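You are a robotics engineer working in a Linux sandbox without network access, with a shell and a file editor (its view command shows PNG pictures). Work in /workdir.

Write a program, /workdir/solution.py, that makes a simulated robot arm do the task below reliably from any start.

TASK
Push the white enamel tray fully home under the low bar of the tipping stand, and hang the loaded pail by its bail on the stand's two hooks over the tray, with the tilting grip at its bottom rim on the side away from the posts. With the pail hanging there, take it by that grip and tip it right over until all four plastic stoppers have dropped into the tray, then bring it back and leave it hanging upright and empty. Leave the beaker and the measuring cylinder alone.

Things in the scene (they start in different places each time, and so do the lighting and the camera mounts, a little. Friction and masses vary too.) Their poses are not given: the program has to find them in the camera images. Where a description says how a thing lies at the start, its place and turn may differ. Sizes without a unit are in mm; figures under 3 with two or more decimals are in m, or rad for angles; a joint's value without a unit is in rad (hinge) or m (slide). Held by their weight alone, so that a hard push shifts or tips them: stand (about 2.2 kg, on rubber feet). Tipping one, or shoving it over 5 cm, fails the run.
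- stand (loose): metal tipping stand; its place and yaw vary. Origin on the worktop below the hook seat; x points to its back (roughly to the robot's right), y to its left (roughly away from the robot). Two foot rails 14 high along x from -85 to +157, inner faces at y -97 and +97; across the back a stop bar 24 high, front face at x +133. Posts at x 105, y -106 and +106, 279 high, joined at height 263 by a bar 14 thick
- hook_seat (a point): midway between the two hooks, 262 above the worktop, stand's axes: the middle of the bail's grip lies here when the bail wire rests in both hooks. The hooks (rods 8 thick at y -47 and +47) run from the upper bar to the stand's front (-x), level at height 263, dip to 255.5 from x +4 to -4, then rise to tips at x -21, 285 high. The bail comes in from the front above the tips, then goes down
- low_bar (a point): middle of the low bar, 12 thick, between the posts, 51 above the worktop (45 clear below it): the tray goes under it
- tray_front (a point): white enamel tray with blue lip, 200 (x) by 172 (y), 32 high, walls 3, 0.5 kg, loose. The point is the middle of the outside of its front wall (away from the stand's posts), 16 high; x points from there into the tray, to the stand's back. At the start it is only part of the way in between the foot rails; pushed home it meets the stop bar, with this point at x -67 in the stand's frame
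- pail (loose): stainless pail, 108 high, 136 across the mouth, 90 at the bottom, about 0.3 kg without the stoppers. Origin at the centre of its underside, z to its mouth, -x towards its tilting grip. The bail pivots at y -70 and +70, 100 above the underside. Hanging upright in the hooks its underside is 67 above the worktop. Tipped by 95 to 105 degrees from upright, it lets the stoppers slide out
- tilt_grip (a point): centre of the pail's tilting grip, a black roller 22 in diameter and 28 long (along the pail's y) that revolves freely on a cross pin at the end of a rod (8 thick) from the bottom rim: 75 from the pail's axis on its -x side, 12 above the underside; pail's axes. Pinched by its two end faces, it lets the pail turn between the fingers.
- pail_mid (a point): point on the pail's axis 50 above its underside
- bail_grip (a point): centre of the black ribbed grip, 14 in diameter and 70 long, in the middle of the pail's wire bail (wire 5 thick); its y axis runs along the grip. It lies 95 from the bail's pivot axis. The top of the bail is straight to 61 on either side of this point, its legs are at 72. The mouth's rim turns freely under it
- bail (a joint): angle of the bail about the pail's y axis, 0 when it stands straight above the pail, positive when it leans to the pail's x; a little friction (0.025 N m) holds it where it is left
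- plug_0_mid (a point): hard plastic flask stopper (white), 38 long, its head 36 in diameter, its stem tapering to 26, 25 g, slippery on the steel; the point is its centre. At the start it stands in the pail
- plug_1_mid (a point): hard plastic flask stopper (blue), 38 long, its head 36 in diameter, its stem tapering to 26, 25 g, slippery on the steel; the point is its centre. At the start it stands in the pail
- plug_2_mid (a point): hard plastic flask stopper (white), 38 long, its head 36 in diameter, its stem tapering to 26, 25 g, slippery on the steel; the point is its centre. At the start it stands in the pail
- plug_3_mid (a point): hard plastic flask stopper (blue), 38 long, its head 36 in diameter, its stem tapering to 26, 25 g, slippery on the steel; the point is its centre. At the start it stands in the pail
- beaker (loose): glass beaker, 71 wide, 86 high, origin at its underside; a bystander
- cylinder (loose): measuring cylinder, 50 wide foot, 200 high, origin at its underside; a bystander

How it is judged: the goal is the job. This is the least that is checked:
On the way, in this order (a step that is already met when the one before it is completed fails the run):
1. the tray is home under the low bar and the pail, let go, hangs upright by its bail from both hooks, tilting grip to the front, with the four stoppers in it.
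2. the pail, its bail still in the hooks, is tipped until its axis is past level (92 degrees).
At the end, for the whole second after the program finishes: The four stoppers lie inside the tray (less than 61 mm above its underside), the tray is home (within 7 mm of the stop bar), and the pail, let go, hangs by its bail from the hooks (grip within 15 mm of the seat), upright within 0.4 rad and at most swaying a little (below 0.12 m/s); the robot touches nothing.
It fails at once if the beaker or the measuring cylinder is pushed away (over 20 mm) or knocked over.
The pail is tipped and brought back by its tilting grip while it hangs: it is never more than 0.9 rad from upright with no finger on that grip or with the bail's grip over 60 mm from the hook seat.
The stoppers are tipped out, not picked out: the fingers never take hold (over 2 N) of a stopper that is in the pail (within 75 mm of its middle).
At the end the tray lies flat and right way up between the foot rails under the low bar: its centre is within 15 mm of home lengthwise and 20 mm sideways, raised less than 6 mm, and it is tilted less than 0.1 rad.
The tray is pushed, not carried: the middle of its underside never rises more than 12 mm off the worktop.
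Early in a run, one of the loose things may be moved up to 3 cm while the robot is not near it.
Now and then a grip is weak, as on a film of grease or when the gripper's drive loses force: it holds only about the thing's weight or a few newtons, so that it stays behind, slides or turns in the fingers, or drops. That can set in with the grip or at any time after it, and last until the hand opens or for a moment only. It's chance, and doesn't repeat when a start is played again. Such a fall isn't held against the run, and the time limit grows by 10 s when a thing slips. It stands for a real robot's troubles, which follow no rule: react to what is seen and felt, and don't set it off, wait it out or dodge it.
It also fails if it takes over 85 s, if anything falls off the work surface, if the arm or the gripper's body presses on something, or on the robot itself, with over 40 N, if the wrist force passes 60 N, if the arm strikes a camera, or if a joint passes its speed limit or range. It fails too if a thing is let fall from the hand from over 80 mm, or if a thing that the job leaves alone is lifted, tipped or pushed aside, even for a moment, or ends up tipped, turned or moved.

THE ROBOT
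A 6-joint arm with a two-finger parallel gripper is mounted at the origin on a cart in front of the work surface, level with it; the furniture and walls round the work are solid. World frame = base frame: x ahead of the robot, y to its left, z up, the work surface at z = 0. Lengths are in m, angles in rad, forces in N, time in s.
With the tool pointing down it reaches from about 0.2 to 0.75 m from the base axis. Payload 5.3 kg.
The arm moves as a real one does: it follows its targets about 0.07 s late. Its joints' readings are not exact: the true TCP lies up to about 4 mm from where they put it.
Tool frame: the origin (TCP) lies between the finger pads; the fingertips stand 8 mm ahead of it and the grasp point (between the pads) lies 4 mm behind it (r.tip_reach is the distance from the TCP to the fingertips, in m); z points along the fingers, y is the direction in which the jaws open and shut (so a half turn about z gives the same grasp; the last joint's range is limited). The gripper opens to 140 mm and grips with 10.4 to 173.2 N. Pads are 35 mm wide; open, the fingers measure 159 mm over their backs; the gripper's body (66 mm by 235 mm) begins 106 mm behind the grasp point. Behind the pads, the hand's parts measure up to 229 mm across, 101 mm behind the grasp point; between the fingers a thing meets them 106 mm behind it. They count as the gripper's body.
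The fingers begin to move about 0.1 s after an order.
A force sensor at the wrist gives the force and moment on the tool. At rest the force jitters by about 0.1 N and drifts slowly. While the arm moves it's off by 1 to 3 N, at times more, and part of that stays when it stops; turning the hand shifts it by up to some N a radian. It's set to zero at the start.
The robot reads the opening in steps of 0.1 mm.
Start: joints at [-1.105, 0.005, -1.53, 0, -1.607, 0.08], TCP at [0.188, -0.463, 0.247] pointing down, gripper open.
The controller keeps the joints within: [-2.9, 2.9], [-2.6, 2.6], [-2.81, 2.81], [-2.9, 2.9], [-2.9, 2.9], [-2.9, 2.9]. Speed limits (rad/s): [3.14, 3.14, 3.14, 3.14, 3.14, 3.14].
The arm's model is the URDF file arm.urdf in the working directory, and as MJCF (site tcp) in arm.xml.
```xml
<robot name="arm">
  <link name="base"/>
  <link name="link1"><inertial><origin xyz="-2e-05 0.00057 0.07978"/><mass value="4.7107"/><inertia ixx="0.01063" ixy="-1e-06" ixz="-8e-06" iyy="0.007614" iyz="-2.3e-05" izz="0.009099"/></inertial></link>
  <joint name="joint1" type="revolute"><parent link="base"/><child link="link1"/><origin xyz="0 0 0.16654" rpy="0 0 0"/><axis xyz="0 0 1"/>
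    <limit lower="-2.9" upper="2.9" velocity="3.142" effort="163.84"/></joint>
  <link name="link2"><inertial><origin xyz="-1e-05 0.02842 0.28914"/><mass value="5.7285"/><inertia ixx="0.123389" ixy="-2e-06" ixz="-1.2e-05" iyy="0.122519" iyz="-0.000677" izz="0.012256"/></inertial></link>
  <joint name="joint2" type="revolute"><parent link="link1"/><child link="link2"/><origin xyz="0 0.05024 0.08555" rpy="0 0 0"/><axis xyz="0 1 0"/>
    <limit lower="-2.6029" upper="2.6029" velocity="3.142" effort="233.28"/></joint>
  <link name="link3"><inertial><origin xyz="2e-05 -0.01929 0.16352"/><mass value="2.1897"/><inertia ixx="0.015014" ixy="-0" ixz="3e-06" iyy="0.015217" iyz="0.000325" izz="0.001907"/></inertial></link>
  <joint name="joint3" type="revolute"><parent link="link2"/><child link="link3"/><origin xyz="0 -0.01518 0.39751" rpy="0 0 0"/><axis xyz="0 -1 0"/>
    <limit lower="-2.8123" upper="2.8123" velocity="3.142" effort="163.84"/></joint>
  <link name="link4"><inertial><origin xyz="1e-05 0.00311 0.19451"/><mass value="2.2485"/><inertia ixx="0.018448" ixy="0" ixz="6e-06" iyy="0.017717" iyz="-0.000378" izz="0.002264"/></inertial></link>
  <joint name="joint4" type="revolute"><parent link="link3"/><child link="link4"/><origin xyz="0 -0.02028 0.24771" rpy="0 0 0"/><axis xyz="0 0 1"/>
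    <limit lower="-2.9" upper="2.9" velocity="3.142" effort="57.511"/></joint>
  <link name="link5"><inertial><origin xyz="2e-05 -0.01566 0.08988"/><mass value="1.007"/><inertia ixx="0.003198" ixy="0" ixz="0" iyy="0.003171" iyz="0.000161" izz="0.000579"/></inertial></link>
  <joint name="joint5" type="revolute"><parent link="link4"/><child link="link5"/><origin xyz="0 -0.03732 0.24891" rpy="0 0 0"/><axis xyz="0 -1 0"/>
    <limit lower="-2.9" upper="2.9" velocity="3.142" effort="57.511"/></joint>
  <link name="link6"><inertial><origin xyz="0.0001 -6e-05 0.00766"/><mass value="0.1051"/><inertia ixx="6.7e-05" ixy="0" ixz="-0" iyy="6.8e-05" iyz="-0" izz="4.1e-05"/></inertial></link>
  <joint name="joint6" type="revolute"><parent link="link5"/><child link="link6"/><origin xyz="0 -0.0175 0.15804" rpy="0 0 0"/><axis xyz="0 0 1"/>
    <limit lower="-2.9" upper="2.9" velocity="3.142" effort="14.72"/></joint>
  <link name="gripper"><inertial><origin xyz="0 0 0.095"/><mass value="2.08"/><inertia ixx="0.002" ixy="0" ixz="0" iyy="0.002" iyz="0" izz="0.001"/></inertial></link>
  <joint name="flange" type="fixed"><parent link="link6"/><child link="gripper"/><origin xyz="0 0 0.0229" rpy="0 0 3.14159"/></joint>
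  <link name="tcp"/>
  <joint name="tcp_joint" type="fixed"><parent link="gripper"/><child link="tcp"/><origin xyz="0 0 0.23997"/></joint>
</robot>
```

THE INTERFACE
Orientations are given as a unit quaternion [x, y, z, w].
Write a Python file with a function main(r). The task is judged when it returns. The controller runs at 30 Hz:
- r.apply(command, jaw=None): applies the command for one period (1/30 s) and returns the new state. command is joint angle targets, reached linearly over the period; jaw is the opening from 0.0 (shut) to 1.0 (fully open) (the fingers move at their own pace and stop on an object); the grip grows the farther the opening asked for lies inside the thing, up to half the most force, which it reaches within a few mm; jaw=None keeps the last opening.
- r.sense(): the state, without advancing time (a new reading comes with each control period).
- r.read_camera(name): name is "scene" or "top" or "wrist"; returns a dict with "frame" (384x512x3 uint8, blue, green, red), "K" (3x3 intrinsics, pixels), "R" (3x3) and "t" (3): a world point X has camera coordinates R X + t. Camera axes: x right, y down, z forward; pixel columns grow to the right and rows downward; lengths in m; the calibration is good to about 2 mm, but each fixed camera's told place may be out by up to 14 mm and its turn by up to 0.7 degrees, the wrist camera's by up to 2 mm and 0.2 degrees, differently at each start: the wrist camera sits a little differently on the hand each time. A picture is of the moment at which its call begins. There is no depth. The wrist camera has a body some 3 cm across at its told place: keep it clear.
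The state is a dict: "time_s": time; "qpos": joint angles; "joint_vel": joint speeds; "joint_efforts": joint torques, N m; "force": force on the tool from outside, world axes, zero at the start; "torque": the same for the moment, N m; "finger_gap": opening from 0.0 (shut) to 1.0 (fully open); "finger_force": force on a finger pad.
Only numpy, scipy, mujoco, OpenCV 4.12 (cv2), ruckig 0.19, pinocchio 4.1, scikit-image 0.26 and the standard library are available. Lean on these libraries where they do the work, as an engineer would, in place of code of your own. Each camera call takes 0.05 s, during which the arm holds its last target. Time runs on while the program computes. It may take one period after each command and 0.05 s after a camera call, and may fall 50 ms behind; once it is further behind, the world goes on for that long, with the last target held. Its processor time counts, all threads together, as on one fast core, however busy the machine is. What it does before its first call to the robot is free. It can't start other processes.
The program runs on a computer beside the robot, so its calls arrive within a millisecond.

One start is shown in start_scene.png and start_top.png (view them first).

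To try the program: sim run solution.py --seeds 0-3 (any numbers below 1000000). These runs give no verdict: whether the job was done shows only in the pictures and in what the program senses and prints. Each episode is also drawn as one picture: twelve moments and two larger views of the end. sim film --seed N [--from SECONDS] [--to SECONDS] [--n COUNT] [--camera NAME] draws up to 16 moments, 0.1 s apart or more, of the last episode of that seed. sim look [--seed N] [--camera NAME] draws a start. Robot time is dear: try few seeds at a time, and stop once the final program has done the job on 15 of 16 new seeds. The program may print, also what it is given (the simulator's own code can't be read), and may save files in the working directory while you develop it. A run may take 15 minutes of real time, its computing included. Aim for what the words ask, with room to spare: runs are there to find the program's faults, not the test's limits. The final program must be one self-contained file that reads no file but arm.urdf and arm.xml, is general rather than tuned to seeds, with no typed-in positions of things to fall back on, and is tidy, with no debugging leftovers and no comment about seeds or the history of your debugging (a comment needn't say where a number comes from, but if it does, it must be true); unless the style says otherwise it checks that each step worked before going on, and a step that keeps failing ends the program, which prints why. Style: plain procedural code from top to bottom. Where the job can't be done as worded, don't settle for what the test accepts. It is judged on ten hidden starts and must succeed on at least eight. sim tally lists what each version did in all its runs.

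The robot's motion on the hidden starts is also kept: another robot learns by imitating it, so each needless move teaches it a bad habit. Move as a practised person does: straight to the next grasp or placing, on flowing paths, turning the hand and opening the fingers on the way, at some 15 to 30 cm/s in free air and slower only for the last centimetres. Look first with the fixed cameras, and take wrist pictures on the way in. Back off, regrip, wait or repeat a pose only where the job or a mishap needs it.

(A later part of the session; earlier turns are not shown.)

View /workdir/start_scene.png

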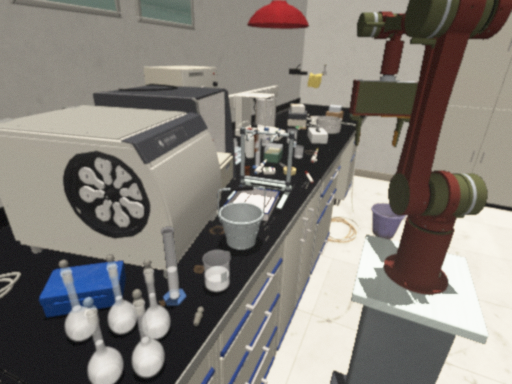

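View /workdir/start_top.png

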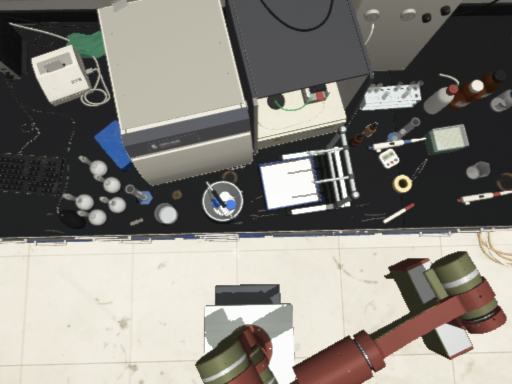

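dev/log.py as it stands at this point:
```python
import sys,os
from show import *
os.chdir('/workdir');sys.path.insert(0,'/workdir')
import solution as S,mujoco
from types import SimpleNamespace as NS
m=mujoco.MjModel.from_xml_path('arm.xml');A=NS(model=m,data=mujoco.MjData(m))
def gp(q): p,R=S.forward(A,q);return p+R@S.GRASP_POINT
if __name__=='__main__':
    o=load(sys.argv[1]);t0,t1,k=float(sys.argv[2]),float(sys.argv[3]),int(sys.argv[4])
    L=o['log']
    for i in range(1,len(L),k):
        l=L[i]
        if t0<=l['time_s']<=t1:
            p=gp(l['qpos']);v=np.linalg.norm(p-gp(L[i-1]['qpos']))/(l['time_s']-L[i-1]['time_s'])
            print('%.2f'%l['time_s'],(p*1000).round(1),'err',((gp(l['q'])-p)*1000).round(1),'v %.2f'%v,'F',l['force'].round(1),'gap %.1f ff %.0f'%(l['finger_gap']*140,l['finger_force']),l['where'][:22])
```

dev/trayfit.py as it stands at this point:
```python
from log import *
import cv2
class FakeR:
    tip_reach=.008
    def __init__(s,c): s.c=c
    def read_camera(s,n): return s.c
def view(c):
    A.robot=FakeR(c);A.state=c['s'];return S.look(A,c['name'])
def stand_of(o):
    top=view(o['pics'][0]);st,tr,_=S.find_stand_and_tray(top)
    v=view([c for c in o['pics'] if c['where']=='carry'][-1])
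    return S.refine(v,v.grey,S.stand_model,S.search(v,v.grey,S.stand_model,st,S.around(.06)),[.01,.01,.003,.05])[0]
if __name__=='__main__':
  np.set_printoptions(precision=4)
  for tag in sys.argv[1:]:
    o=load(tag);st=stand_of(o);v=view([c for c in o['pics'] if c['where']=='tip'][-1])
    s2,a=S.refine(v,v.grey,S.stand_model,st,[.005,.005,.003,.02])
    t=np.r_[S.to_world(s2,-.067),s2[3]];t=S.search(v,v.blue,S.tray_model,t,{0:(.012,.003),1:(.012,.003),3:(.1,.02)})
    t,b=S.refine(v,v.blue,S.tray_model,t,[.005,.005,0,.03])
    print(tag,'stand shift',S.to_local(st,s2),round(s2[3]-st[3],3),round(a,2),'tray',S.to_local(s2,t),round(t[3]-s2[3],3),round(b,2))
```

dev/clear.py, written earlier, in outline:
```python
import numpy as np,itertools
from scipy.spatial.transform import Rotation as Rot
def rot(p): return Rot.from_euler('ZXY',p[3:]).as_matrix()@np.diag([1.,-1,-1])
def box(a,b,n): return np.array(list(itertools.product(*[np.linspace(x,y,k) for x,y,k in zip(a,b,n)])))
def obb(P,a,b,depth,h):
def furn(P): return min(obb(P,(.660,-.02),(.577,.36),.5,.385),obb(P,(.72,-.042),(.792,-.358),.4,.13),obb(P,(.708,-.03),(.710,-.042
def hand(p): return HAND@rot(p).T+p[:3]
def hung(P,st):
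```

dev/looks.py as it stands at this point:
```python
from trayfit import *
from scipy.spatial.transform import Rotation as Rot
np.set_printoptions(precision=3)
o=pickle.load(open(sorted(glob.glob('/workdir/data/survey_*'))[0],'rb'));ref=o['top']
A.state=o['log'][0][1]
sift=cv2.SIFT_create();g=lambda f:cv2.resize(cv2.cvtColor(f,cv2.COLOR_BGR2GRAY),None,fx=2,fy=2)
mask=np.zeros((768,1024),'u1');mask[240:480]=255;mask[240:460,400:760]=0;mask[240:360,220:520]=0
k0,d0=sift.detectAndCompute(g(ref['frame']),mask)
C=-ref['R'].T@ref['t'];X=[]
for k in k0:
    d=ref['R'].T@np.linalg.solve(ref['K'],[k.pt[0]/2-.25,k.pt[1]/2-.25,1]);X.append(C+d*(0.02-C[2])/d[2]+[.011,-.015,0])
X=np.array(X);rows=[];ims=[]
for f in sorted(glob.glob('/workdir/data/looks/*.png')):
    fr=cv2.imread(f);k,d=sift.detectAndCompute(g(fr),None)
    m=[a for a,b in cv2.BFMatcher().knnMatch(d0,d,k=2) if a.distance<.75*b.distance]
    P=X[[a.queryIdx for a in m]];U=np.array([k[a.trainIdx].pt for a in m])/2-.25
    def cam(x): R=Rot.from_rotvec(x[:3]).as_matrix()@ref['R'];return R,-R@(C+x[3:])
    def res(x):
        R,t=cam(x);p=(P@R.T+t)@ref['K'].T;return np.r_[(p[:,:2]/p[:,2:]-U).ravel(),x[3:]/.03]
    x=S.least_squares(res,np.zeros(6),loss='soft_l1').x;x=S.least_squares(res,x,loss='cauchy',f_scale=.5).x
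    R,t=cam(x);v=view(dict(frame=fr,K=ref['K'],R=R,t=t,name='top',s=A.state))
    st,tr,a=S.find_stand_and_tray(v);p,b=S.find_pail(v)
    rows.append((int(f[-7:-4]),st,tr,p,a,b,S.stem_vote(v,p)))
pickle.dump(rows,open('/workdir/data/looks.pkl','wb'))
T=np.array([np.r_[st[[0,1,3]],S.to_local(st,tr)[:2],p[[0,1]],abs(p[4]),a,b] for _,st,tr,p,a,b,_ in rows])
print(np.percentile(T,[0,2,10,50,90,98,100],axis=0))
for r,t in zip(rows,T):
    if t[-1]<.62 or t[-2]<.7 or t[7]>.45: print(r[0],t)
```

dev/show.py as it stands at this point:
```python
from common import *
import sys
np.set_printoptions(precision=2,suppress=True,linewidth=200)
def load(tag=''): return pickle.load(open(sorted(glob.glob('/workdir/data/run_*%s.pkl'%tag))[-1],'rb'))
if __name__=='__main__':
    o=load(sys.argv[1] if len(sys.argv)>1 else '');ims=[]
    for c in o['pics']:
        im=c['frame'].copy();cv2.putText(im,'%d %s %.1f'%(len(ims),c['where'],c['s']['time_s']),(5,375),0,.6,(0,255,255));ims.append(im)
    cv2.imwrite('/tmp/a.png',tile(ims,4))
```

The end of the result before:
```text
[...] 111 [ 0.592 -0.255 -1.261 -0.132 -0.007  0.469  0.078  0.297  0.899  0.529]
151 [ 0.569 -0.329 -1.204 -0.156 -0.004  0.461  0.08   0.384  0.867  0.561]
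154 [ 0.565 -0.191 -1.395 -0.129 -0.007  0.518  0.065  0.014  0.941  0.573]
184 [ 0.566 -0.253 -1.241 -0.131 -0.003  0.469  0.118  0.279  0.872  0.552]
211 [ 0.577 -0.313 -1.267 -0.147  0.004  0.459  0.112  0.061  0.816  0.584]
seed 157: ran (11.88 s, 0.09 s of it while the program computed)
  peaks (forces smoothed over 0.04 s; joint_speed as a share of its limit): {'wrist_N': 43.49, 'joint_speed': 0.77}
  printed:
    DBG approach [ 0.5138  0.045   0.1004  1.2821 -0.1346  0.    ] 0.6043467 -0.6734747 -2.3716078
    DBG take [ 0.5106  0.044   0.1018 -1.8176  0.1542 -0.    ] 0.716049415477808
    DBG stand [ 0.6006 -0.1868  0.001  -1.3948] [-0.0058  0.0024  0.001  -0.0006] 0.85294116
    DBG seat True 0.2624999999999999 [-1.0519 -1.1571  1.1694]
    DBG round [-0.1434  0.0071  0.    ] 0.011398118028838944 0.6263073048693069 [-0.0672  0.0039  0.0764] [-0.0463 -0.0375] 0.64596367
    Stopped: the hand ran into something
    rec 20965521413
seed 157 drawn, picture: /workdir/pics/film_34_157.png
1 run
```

```bash
cd /workdir/dev; python3 log.py 20965521413 9.6 12 1; cd ..; sim film --seed 157 --from 10.3 --to 11.8 --n 4 --camera top;  sim film --seed 157 --from 10.3 --to 11.8 --n 4 --camera scene
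```

View /workdir/pics/film_34_157.png

```text
9.62 [581.  -74.3 261.8] err [-1.3  4.9 -3.5] v 0.14 F [0.  0.3 1.1] gap 1.0 ff 0 come_round/run/step
9.66 [580.1 -70.3 259.9] err [-1.   4.8 -3.3] v 0.14 F [-1.4 -0.   0.7] gap 0.4 ff 0 come_round/run/step
9.69 [579.1 -66.4 258.1] err [-0.7  4.4 -3. ] v 0.13 F [-1.5 -0.3  0.6] gap 0.4 ff 0 come_round/run/step
9.72 [578.3 -62.9 256.4] err [-0.5  4.3 -2.9] v 0.12 F [-1.5  0.1  0.9] gap 0.4 ff 0 come_round/run/step
9.76 [577.5 -59.4 254.8] err [-0.3  4.1 -2.6] v 0.12 F [-0.4  0.5  0.6] gap 0.4 ff 0 come_round/run/step
9.79 [576.8 -56.3 253.3] err [-0.1  4.  -2.4] v 0.11 F [-0.5 -0.1  0.3] gap 0.4 ff 0 come_round/run/step
9.82 [576.2 -53.3 251.9] err [ 0.   4.  -2.3] v 0.10 F [ 0.1 -0.6  0.9] gap 0.4 ff 0 come_round/run/step
9.86 [575.5 -50.3 250.6] err [ 0.1  4.  -2.2] v 0.10 F [ 0.6 -0.4  0.4] gap 0.4 ff 0 come_round/run/step
9.89 [575.  -47.5 249.2] err [ 0.1  4.2 -2.2] v 0.10 F [ 0.4 -0.3  0.3] gap 0.4 ff 0 come_round/run/step
9.93 [574.4 -44.6 247.9] err [ 0.2  4.1 -2. ] v 0.10 F [ 0.3  0.3 -0.1] gap 0.4 ff 0 come_round/run/step
10.01 [573.8 -41.7 246.4] err [ 0.3  4.2 -1.8] v 0.04 F [ 1.3 -8.4  2.5] gap 0.4 ff 0 push_tray/run/step
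10.04 [573.5 -38.7 245.5] err [ 0.2  3.7 -2.3] v 0.09 F [ 0.8 -2.3  1.4] gap 0.4 ff 0 push_tray/run/step
10.07 [573.1 -35.4 243.9] err [ 0.2  2.5 -2.4] v 0.11 F [-0.5  1.6 -1. ] gap 0.4 ff 0 push_tray/run/step
10.11 [573.2 -33.1 243. ] err [-0.1  1.9 -3.7] v 0.07 F [-1.   1.7 -0.5] gap 0.4 ff 0 push_tray/run/step
10.14 [573.6 -31.6 242.8] err [-0.7  1.7 -6.4] v 0.05 F [0.  1.7 0.7] gap 0.4 ff 0 push_tray/run/step
10.18 [573.8 -30.5 242.2] err [-0.9  1.5 -9.7] v 0.04 F [1.5 1.8 3.3] gap 0.4 ff 0 push_tray/run/step
10.21 [573.3 -29.8 240.1] err [ -0.5   1.6 -12.4] v 0.07 F [-0.5 -0.2  2.6] gap 0.4 ff 0 push_tray/run/step
10.24 [573.  -29.1 236.5] err [ -0.    1.5 -14.7] v 0.11 F [-0.7 -0.1  2.8] gap 0.4 ff 0 push_tray/run/step
10.28 [573.  -28.1 231.8] err [  0.1   1.1 -16.9] v 0.15 F [-0.4  0.1  2.7] gap 0.4 ff 0 push_tray/run/step
10.31 [573.1 -27.2 225.8] err [  0.2   0.9 -18.9] v 0.18 F [-0.6 -0.1  2. ] gap 0.4 ff 0 push_tray/run/step
10.34 [573.2 -26.3 218.8] err [  0.2   0.8 -20.8] v 0.21 F [-0.4 -0.7  3.1] gap 0.4 ff 0 push_tray/run/step
10.38 [573.4 -25.6 210.8] err [  0.2   0.9 -22.2] v 0.24 F [-0.5 -0.1  3. ] gap 0.4 ff 0 push_tray/run/step
10.41 [573.6 -24.9 202. ] err [  0.2   1.  -23.2] v 0.27 F [-1.3 -0.4  2.8] gap 0.4 ff 0 push_tray/run/step
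10.44 [573.8 -24.2 192.5] err [  0.2   1.2 -23.7] v 0.28 F [-0.4 -0.   2.6] gap 0.4 ff 0 push_tray/run/step
10.47 [574.  -23.5 182.7] err [  0.1   1.4 -23.8] v 0.30 F [ 0.  -0.3  2.2] gap 0.4 ff 0 push_tray/run/step
10.51 [574.2 -22.8 172.6] err [  0.1   1.5 -23.7] v 0.30 F [-0.5  0.2  1.1] gap 0.4 ff 0 push_tray/run/step
10.54 [574.4 -22.1 162.6] err [  0.1   1.7 -23.7] v 0.30 F [-0.9  0.7  0.6] gap 0.4 ff 0 push_tray/run/step
10.57 [574.7 -21.4 152.6] err [  0.    1.8 -23.6] v 0.30 F [-0.8  0.3  0.5] gap 0.4 ff 0 push_tray/run/step
10.61 [575.  -20.7 142.6] err [ -0.1   2.  -23.6] v 0.30 F [-1.4  0.7  0.5] gap 0.4 ff 0 push_tray/run/step
10.64 [575.3 -19.9 132.6] err [ -0.2   2.1 -23.6] v 0.30 F [-0.2 -0.7  0.2] gap 0.4 ff 0 push_tray/run/step
10.68 [575.6 -19.1 122.7] err [ -0.3   2.2 -23.6] v 0.30 F [0.  1.  0.3] gap 0.4 ff 0 push_tray/run/step
10.71 [575.9 -18.4 112.7] err [ -0.5   2.3 -23.6] v 0.30 F [-0.1 -0.5  0.9] gap 0.4 ff 0 push_tray/run/step
10.74 [576.3 -17.6 102.8] err [ -0.6   2.4 -23.5] v 0.30 F [ 0.5 -0.8  1.8] gap 0.4 ff 0 push_tray/run/step
10.78 [576.6 -16.9  93. ] err [ -0.8   2.5 -23. ] v 0.30 F [-0.3 -0.7  1.3] gap 0.4 ff 0 push_tray/run/step
10.81 [576.9 -16.1  83.3] err [ -0.9   2.4 -22.1] v 0.29 F [-0.6 -0.1  0. ] gap 0.4 ff 0 push_tray/run/step
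10.84 [577.1 -15.2  74. ] err [ -1.    2.2 -20.7] v 0.28 F [-0.3  0.3 -0.1] gap 0.4 ff 0 push_tray/run/step
10.88 [577.4 -14.4  65.4] err [ -1.1   1.9 -18.9] v 0.26 F [-1.  -0.6 -0.3] gap 0.4 ff 0 push_tray/run/step
10.91 [577.5 -13.5  57.7] err [ -1.2   1.6 -16.9] v 0.23 F [ 0.1 -0.5 -0. ] gap 0.4 ff 0 push_tray/run/step
10.94 [577.7 -12.6  51. ] err [ -1.3   1.1 -14.7] v 0.20 F [-0.9 -1.  -0.9] gap 0.4 ff 0 push_tray/run/step
10.97 [577.9 -11.7  45.4] err [ -1.4   0.5 -12.6] v 0.17 F [-0.7 -1.1 -1.6] gap 0.4 ff 0 push_tray/run/step
11.01 [578.  -11.   40.9] err [ -1.5   0.  -10.5] v 0.14 F [ 0.  -0.4 -1.2] gap 0.4 ff 0 push_tray/run/step
11.04 [578.2 -10.4  37.6] err [-1.6 -0.5 -8.6] v 0.10 F [ 0.4  0.3 -1.2] gap 0.4 ff 0 push_tray/run/step
11.07 [578.3 -10.   35.3] err [-1.7 -1.  -6.9] v 0.07 F [ 0.7 -0.3 -0.7] gap 0.4 ff 0 push_tray/run/step
11.11 [578.4  -9.6  33.7] err [-1.8 -1.7 -5.6] v 0.05 F [-0.3 -0.1 -0.3] gap 0.4 ff 0 push_tray/run/step
11.14 [578.5  -9.4  32.7] err [-1.8 -2.4 -4.7] v 0.03 F [0.8 0.5 0.6] gap 0.4 ff 0 push_tray/run/step
11.18 [578.2  -9.9  31.8] err [-1.4 -2.8 -3.7] v 0.03 F [-0.2  0.5  0.9] gap 0.4 ff 0 push_tray/run/step
11.21 [577.6 -10.7  30.5] err [-0.7 -3.3 -2.5] v 0.05 F [-1.4 -0.9  0.3] gap 0.4 ff 0 push_tray/run/step
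11.24 [577.4 -11.1  29.3] err [-0.3 -4.6 -1.3] v 0.04 F [-1.5 -0.2 -0.2] gap 0.4 ff 0 push_tray/run/step
11.28 [577.5 -11.8  28.7] err [-0.3 -6.  -0.7] v 0.03 F [-1.4  1.9  0.3] gap 0.4 ff 0 push_tray/run/step
11.31 [577.5 -13.5  28.4] err [-0.1 -6.9 -0.4] v 0.05 F [-1.4  0.7  0.2] gap 0.4 ff 0 push_tray/run/step
11.34 [577.5 -15.8  28.2] err [ 0.2 -7.5 -0.1] v 0.07 F [-1.1  0.2  0. ] gap 0.4 ff 0 push_tray/run/step
11.38 [577.7 -18.5  28.1] err [ 0.3 -8.  -0.1] v 0.08 F [-0.5  0.4  0.6] gap 0.4 ff 0 push_tray/run/step
11.41 [578.  -21.6  28.1] err [ 0.4 -8.5 -0.1] v 0.09 F [-0.7  0.3  0.7] gap 0.4 ff 0 push_tray/run/step
11.44 [578.3 -24.8  28.1] err [ 0.4 -8.8 -0.1] v 0.10 F [-1.2  0.1  0.8] gap 0.4 ff 0 push_tray/run/step
11.47 [578.8 -28.1  28.2] err [ 0.2 -9.2 -0.1] v 0.10 F [-1.4  4.6  0.7] gap 0.4 ff 1 push_tray/run/step
11.51 [579.3 -31.4  28.3] err [ 0.  -9.5 -0.2] v 0.10 F [-0.5  3.3  0.7] gap 0.4 ff 1 push_tray/run/step
11.54 [579.8 -34.9  28.3] err [-0.1 -9.6 -0.3] v 0.11 F [-0.1  2.6  0.9] gap 0.4 ff 1 push_tray/run/step
11.57 [580.3 -38.6  28.4] err [-0.3 -9.6 -0.4] v 0.11 F [0.5 2.7 1.1] gap 0.4 ff 1 push_tray/run/step
11.61 [580.7 -42.3  28.5] err [-0.4 -9.6 -0.4] v 0.11 F [0.6 2.6 1.7] gap 0.4 ff 1 push_tray/run/step
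11.64 [581.2 -46.   28.5] err [-0.5 -9.6 -0.5] v 0.11 F [-0.5  2.6  1.4] gap 0.4 ff 1 push_tray/run/step
11.68 [581.6 -49.7  28.6] err [-0.6 -9.5 -0.5] v 0.11 F [-0.4  2.6  1.5] gap 0.4 ff 1 push_tray/run/step
11.71 [582.  -53.4  28.6] err [-0.7 -9.4 -0.6] v 0.11 F [-0.9  2.3  1.6] gap 0.4 ff 1 push_tray/run/step
11.74 [582.4 -57.1  28.6] err [-0.7 -9.4 -0.6] v 0.11 F [-0.4  2.4  2.5] gap 0.4 ff 1 push_tray/run/step
11.78 [582.9 -60.8  28.7] err [-0.8 -9.3 -0.7] v 0.11 F [-0.5  2.5  2.4] gap 0.4 ff 1 push_tray/run/step
11.81 [581.5 -65.   28.1] err [ 0.9 -8.8 -0. ] v 0.13 F [-31.8   4.9  11.8] gap 3.8 ff 2 push_tray/run/step
11.84 [579.3 -69.2  26.9] err [ 3.4 -8.1  1.1] v 0.15 F [-43.1   4.4  13.9] gap 10.5 ff 2 push_tray/run/step
picture: /workdir/pics/part_1_157.png
picture: /workdir/pics/part_2_157.png
```

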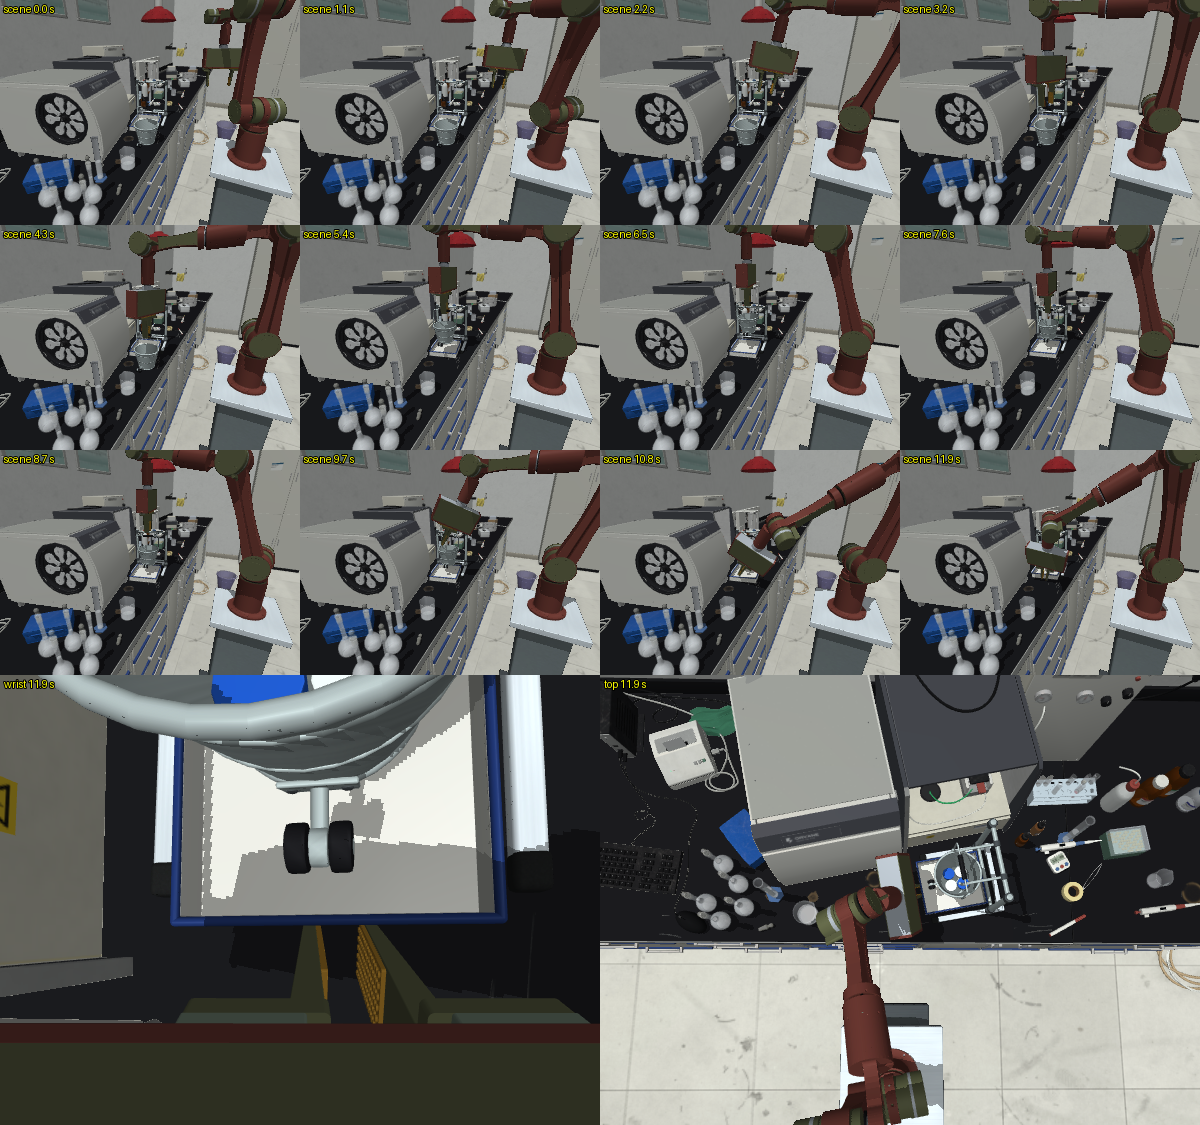

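```bash
cd /workdir/dev; cat > cal.py <<'E'
from trayfit import *
import clear as C
np.set_printoptions(precision=3)
o=load('20965521413')
for l in o['log'][-5:]:
    p,R=S.forward(A,l['qpos'])
    K=np.array([(x,-.1175,z) for x in(-.033,.033) for z in(-.11,-.17,-.225)])@R.T+p
    print(round(l['time_s'],2),l['force'],l['torque'],p,round(C.furn(C.HAND@R.T+p),4));print(K[:3].tolist().__repr__() if 0 else K[:3].ravel())
l=o['log'][-1];l0=o['log'][-3];F=l['force']-l0['force'];T=l['torque']-l0['torque'];p,R=S.forward(A,l['qpos'])
for name,org in(('tcp',p),('flange',p-R[:,2]*.24)):
    r0=np.cross(F,T)/(F@F);print(name,[ (R.T@(org+r0+k*F/np.linalg.norm(F)-p)).round(3).tolist() for k in(-.15,-.1,-.05)])
# machine outline overlay
sv=pickle.load(open(sorted(glob.glob('/workdir/data/survey_*'))[0],'rb'))
f=lambda c,x,y,w,h,k:cv2.resize(c['frame'][y:y+h,x:x+w],None,fx=k,fy=k,interpolation=cv2.INTER_CUBIC)
c=sv['w'][11];im=f(c,0,0,256,200,4);v=view(dict(c,name='wrist'))
for z in np.arange(.05,.4,.05):
    for x in np.arange(.64,.76,.02):
        u=S.project(v,np.array([x,-.019+(x-.665)*.22,z]))[0]*4+1.5
        cv2.circle(im,tuple(u.astype(int)),2,(0,0,255),-1)
        if x<.65: cv2.putText(im,'%.2f'%z,tuple(u.astype(int)),0,.5,(0,255,0))
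cv2.imwrite('/tmp/a.png',np.hstack([im,f(sv['scene'],312,30,128,100,8)]))
v=view(dict(sv['scene'],name='scene',s=c['s']));p,R=S.forward(A,np.array([-1.105,.005,-1.53,0,-1.607,.08]))
print([((S.project(v,p+R@[-.033,-.1175,z])[0]-[312,30])*8+[1024,0]).round().tolist() for z in(-.11,-.2,-.22,-.24)])
E
python3 cal.py
```

View /tmp/a.png

```text
11.71 [-0.854  2.259  1.574] [1.252 0.817 0.224] [ 0.583 -0.055  0.025] -0.0063
[0.654 0.028 0.148 0.634 0.046 0.202 0.615 0.061 0.251]
11.74 [-0.37   2.369  2.466] [1.265 0.777 0.223] [ 0.584 -0.058  0.025] -0.0083
[0.657 0.025 0.146 0.638 0.042 0.2   0.62  0.058 0.25 ]
11.78 [-0.507  2.499  2.44 ] [1.273 0.726 0.211] [ 0.584 -0.062  0.025] -0.0102
[0.66  0.022 0.145 0.641 0.039 0.199 0.625 0.056 0.249]
11.81 [-31.845   4.942  11.843] [1.504 2.873 0.728] [ 0.583 -0.066  0.024] -0.0106
[0.661 0.018 0.142 0.644 0.036 0.196 0.629 0.053 0.246]
11.84 [-43.082   4.379  13.947] [1.542 3.832 0.681] [ 0.58  -0.07   0.023] -0.0103
[0.662 0.015 0.138 0.646 0.033 0.193 0.632 0.049 0.243]
tcp [[-0.029, -0.1, 0.129], [-0.031, -0.057, 0.104], [-0.033, -0.014, 0.079]]
flange [[-0.029, -0.1, -0.111], [-0.031, -0.057, -0.136], [-0.033, -0.014, -0.161]]
[[1430.0, 664.0], [1456.0, 462.0], [1462.0, 416.0], [1469.0, 368.0]]
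```

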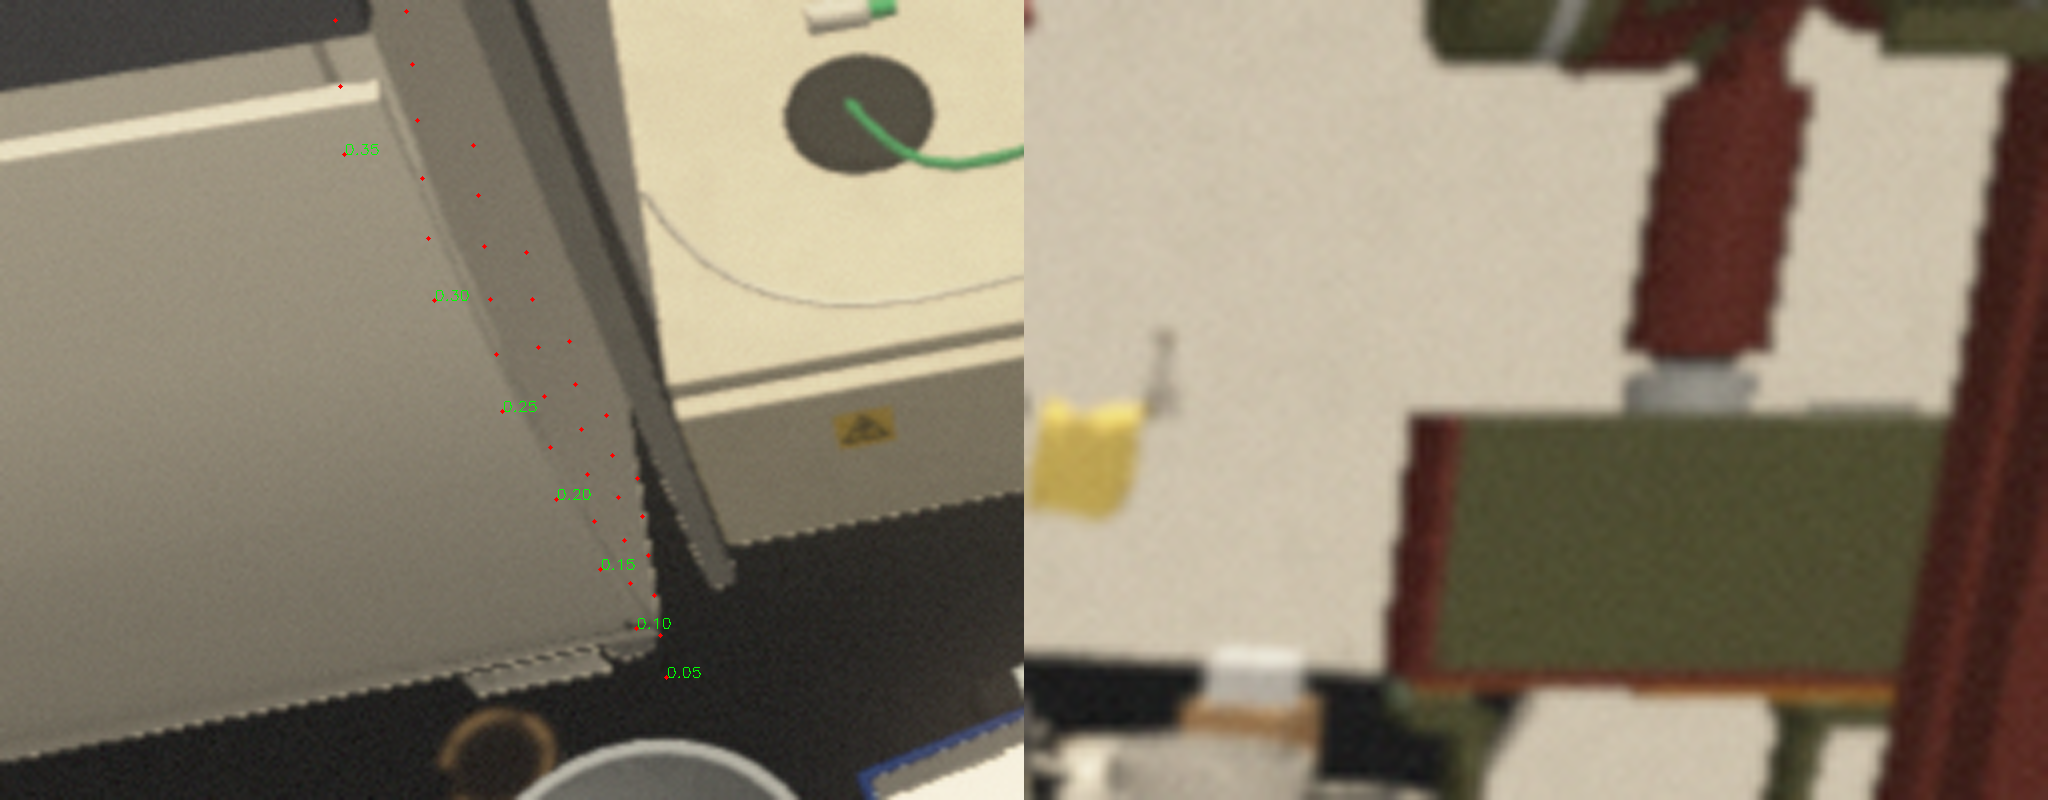

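```bash
cd /workdir/dev; cat > clear.py <<'E'
import numpy as np,itertools
from scipy.spatial.transform import Rotation as Rot
def rot(p): return Rot.from_euler('ZXY',p[3:]).as_matrix()@np.diag([1.,-1,-1])
def box(a,b,n): return np.array(list(itertools.product(*[np.linspace(x,y,k) for x,y,k in zip(a,b,n)])))
# relative to the grasp point
BODY=np.vstack([box((-.033,-.1175,-.106),(.033,.1175,-.218),(3,11,12)),box((-.026,-.1145,-.101),(.026,.1145,-.101),(3,11,1)),box((-.03,-.03,-.22),(.03,.03,-.42),(2,2,6))])
CAM=np.array([.0847,-.0245,-.1943])
def fingers(g): return np.vstack([box((-.0175,s*g/2,.012),(.0175,s*(g/2+.008),-.1),(2,2,30)) for s in(-1,1)])
def obb(P,a,b,depth,h,prof=None):
    a=np.array(a);b=np.array(b);u=(b-a);L=np.linalg.norm(u);u/=L;n=np.array([u[1],-u[0]])
    if n[0]<0:n=-n
    off=np.interp(P[:,2],*prof) if prof else 0
    q=np.c_[(P[:,:2]-a)@u-L/2,(P[:,:2]-a)@n-off-depth/2,P[:,2]];d=np.abs(q)-[L/2,depth/2,h]
    return (np.linalg.norm(np.maximum(d,0),axis=1)+np.minimum(d.max(1),0)).min()
def furn(P): return min(obb(P,(.668,-.02),(.585,.36),.5,.385,([0,.23,.32,.385],[0,0,.022,.06])),obb(P,(.72,-.042),(.792,-.358),.4,.13),obb(P,(.708,-.03),(.710,-.042),.4,.43,([0,.15,.43],[0,0,.05])))
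def hand(p,pts=BODY): return pts@rot(p).T+p[:3]
def local(P,st):
    c,s=np.cos(st[3]),np.sin(st[3]);d=P-st[:3];return np.c_[d[:,0]*c+d[:,1]*s,-d[:,0]*s+d[:,1]*c,d[:,2]]
def seg(P,a,b):
    a=np.array(a);d=np.array(b)-a;t=np.clip((P-a)@d/(d@d),0,1);return np.linalg.norm(P-a-t[:,None]*d,axis=1)
def hooks(L):
    Q=np.c_[L[:,0],abs(L[:,1]),L[:,2]]
    return min(seg(Q,(-.021,.047,.285),(-.012,.047,.262)).min()-.004,seg(Q,(-.008,.047,.257),(.105,.047,.263)).min()-.004,seg(Q,(0,0,.262),(0,.035,.262)).min()-.007)
def pail(L,tilt,px=0):
    Q=Rot.from_euler('y',-tilt).apply(L-[px,0,.167]);r=np.hypot(Q[:,0],Q[:,1]);z=Q[:,2]+.1;zz=np.clip(z,0,.108)
    return min(np.hypot(np.maximum(r-(.045+zz*.213),0),z-zz).min(),(np.hypot(r-.068,z-.108)-.0025).min())
def W(st,x,y,z,dy,r,p):
    c,s=np.cos(st[3]),np.sin(st[3]);return np.array([st[0]+c*x-s*y,st[1]+s*x+c*y,z,st[3]+dy,r,p])
if __name__=='__main__':
    import pickle
    S=[r[1] for r in pickle.load(open('/workdir/data/looks.pkl','rb'))];S=[s for s in S if s[1]>-.225]
    def rep(name,x,z,r,p,g,tilt=-.06,px=0):
        f=np.sort([1000*furn(hand(W(s,x,0,z,0,r,p))) for s in S]);h=np.array([x,0,z,0,r,p])
        print(name,'r %.2f p %.2f'%(r,p),'furn',f[:8].round(),'cam %.0f'%(1000*(min(hooks(hand(h,CAM[None])),pail(hand(h,CAM[None]),tilt,px))-.015)),'body %.0f'%(1000*min(hooks(hand(h)),pail(hand(h),tilt,px))),'fing %.0f'%(1000*pail(hand(h,fingers(g)),tilt,px)))
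    for p in(-.35,-.3,-.28,-.26,-.24): rep('roller',-.069,.075,0,p,.028)
    for r in(.08,.25,.33,.4):
        for p in (-.32,-.26): rep('push1',-.086,.027,r,p,.018)
    for r in(.45,.55): rep('push0',-.19,.027,r,-.32,0)
    for th in(.1,.25,.45,.7,.9,1.2,1.6,1.95):
        R=Rot.from_euler('y',th).apply([-.075,0,-.088])
        for p in(-.25,-.15,-.05,.05,.15): rep('tip %.2f'%th,R[0],R[2]+.167,0,p,.028,th)
E
python3 clear.py
```

```text
roller r 0.00 p -0.35 furn [-17. -14. -12. -10.  -9.  -1.  -0.  -0.] cam 23 body 11 fing 10
roller r 0.00 p -0.30 furn [-12. -10.  -9.  -7.  -2.   1.   2.   4.] cam 14 body 8 fing 10
roller r 0.00 p -0.28 furn [-10.  -9.  -8.  -5.   2.   2.   2.   6.] cam 11 body 7 fing 8
roller r 0.00 p -0.26 furn [-7. -7. -4. -3.  2.  4.  5.  6.] cam 9 body 6 fing 7
roller r 0.00 p -0.24 furn [-7. -5. -1. -0.  2.  6.  7.  9.] cam 6 body 6 fing 5
push1 r 0.08 p -0.32 furn [-19. -12.  -6.  -3.  -3.  -2.  -1.   2.] cam 48 body 27 fing 39
push1 r 0.08 p -0.26 furn [-13. -10.  -5.  -1.  -1.   2.   9.   9.] cam 37 body 19 fing 38
push1 r 0.25 p -0.32 furn [ 1.  3. 12. 16. 17. 20. 21. 23.] cam 44 body 25 fing 39
push1 r 0.25 p -0.26 furn [ 6.  8. 14. 17. 18. 27. 27. 28.] cam 34 body 18 fing 37
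push1 r 0.33 p -0.32 furn [ 9. 13. 22. 25. 26. 29. 30. 34.] cam 42 body 24 fing 38
push1 r 0.33 p -0.26 furn [14. 15. 23. 27. 27. 34. 37. 38.] cam 32 body 16 fing 37
push1 r 0.40 p -0.32 furn [15. 22. 31. 34. 35. 36. 38. 42.] cam 45 body 23 fing 38
push1 r 0.40 p -0.26 furn [20. 24. 33. 36. 36. 41. 44. 46.] cam 36 body 16 fing 37
push0 r 0.45 p -0.32 furn [10. 16. 20. 25. 27. 28. 34. 40.] cam 112 body 122 fing 137
push0 r 0.55 p -0.32 furn [23. 30. 34. 38. 40. 42. 48. 53.] cam 116 body 122 fing 136
tip 0.10 r 0.00 p -0.25 furn [-12. -11.  -9.  -7.  -7.   1.   3.   3.] cam 19 body 16 fing 10
tip 0.10 r 0.00 p -0.15 furn [-4. -2.  2.  2.  4.  7. 10. 13.] cam 6 body 8 fing 11
tip 0.10 r 0.00 p -0.05 furn [ 2. 11. 12. 16. 18. 21. 22. 25.] cam 3 body 5 fing 3
tip 0.10 r 0.00 p 0.05 furn [12. 23. 25. 26. 26. 32. 32. 35.] cam -4 body 4 fing -0
tip 0.10 r 0.00 p 0.15 furn [23. 32. 33. 35. 36. 36. 37. 38.] cam 5 body -1 fing 0
tip 0.25 r 0.00 p -0.25 furn [-16. -15. -14. -10. -10.  -1.  -1.  -0.] cam 33 body 29 fing 9
tip 0.25 r 0.00 p -0.15 furn [-9. -8. -5. -3.  2.  3.  3.  6.] cam 16 body 21 fing 9
tip 0.25 r 0.00 p -0.05 furn [ 1.  3.  6.  7. 11. 14. 15. 17.] cam 7 body 12 fing 10
tip 0.25 r 0.00 p 0.05 furn [ 2. 13. 15. 20. 21. 25. 25. 27.] cam 6 body 6 fing 7
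tip 0.25 r 0.00 p 0.15 furn [12. 23. 25. 28. 28. 32. 32. 36.] cam 4 body 6 fing -1
tip 0.45 r 0.00 p -0.25 furn [-19. -19. -14. -10. -10.  -5.  -4.  -2.] cam 52 body 48 fing 8
tip 0.45 r 0.00 p -0.15 furn [-13. -11.  -9.  -8.  -7.   1.   2.   3.] cam 36 body 38 fing 8
tip 0.45 r 0.00 p -0.05 furn [-8. -3.  1.  4.  4.  5.  6.  9.] cam 23 body 29 fing 9
tip 0.45 r 0.00 p 0.05 furn [ 3.  3.  7.  9. 14. 16. 18. 18.] cam 16 body 21 fing 9
tip 0.45 r 0.00 p 0.15 furn [ 2. 12. 14. 20. 24. 25. 27. 29.] cam 16 body 12 fing 10
tip 0.70 r 0.00 p -0.25 furn [-20. -20. -11.  -7.  -7.  -5.  -3.  -1.] cam 77 body 72 fing 8
tip 0.70 r 0.00 p -0.15 furn [-13. -10. -10.  -6.  -5.   1.   4.   4.] cam 62 body 62 fing 8
tip 0.70 r 0.00 p -0.05 furn [-8. -5. -4. -3.  6.  6.  8.  8.] cam 49 body 53 fing 8
tip 0.70 r 0.00 p 0.05 furn [-3.  1.  6. 10. 10. 11. 13. 14.] cam 38 body 43 fing 8
tip 0.70 r 0.00 p 0.15 furn [ 6.  9. 12. 14. 17. 20. 22. 23.] cam 33 body 34 fing 8
tip 0.90 r 0.00 p -0.25 furn [-18. -15.  -6.  -3.  -1.  -1.   1.   1.] cam 96 body 85 fing 9
tip 0.90 r 0.00 p -0.15 furn [-11.  -9.  -4.  -0.   0.   6.   7.  10.] cam 83 body 74 fing 8
tip 0.90 r 0.00 p -0.05 furn [-3. -3.  1.  2.  6. 11. 12. 12.] cam 70 body 63 fing 8
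tip 0.90 r 0.00 p 0.05 furn [-0.  3.  5.  9. 14. 15. 18. 18.] cam 60 body 52 fing 8
tip 0.90 r 0.00 p 0.15 furn [ 5. 11. 15. 15. 19. 20. 21. 26.] cam 53 body 39 fing 8
tip 1.20 r 0.00 p -0.25 furn [-10.  -6.   3.   6.   7.   7.  13.  13.] cam 123 body 84 fing 12
tip 1.20 r 0.00 p -0.15 furn [-5.  0.  5.  8.  9. 16. 16. 18.] cam 112 body 73 fing 10
tip 1.20 r 0.00 p -0.05 furn [ 5.  6.  9. 10. 14. 20. 22. 23.] cam 102 body 63 fing 9
tip 1.20 r 0.00 p 0.05 furn [ 9. 11. 15. 16. 23. 24. 26. 27.] cam 93 body 52 fing 9
tip 1.20 r 0.00 p 0.15 furn [16. 19. 23. 24. 27. 29. 32. 36.] cam 86 body 40 fing 8
tip 1.60 r 0.00 p -0.25 furn [14. 18. 20. 23. 24. 34. 35. 36.] cam 154 body 87 fing 15
tip 1.60 r 0.00 p -0.15 furn [23. 25. 27. 29. 29. 39. 40. 43.] cam 147 body 79 fing 16
tip 1.60 r 0.00 p -0.05 furn [32. 32. 33. 37. 40. 41. 47. 47.] cam 141 body 72 fing 14
tip 1.60 r 0.00 p 0.05 furn [39. 41. 43. 44. 46. 48. 52. 55.] cam 135 body 64 fing 13
tip 1.60 r 0.00 p 0.15 furn [47. 47. 50. 54. 54. 55. 58. 63.] cam 130 body 56 fing 12
tip 1.95 r 0.00 p -0.25 furn [46. 47. 48. 50. 50. 51. 59. 61.] cam 176 body 90 fing 11
tip 1.95 r 0.00 p -0.15 furn [54. 55. 56. 56. 57. 61. 66. 69.] cam 173 body 87 fing 12
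tip 1.95 r 0.00 p -0.05 furn [61. 62. 63. 63. 65. 70. 74. 78.] cam 170 body 83 fing 13
tip 1.95 r 0.00 p 0.05 furn [68. 68. 71. 71. 72. 74. 82. 85.] cam 167 body 80 fing 15
tip 1.95 r 0.00 p 0.15 furn [75. 75. 76. 77. 80. 80. 90. 90.] cam 165 body 77 fing 16
```

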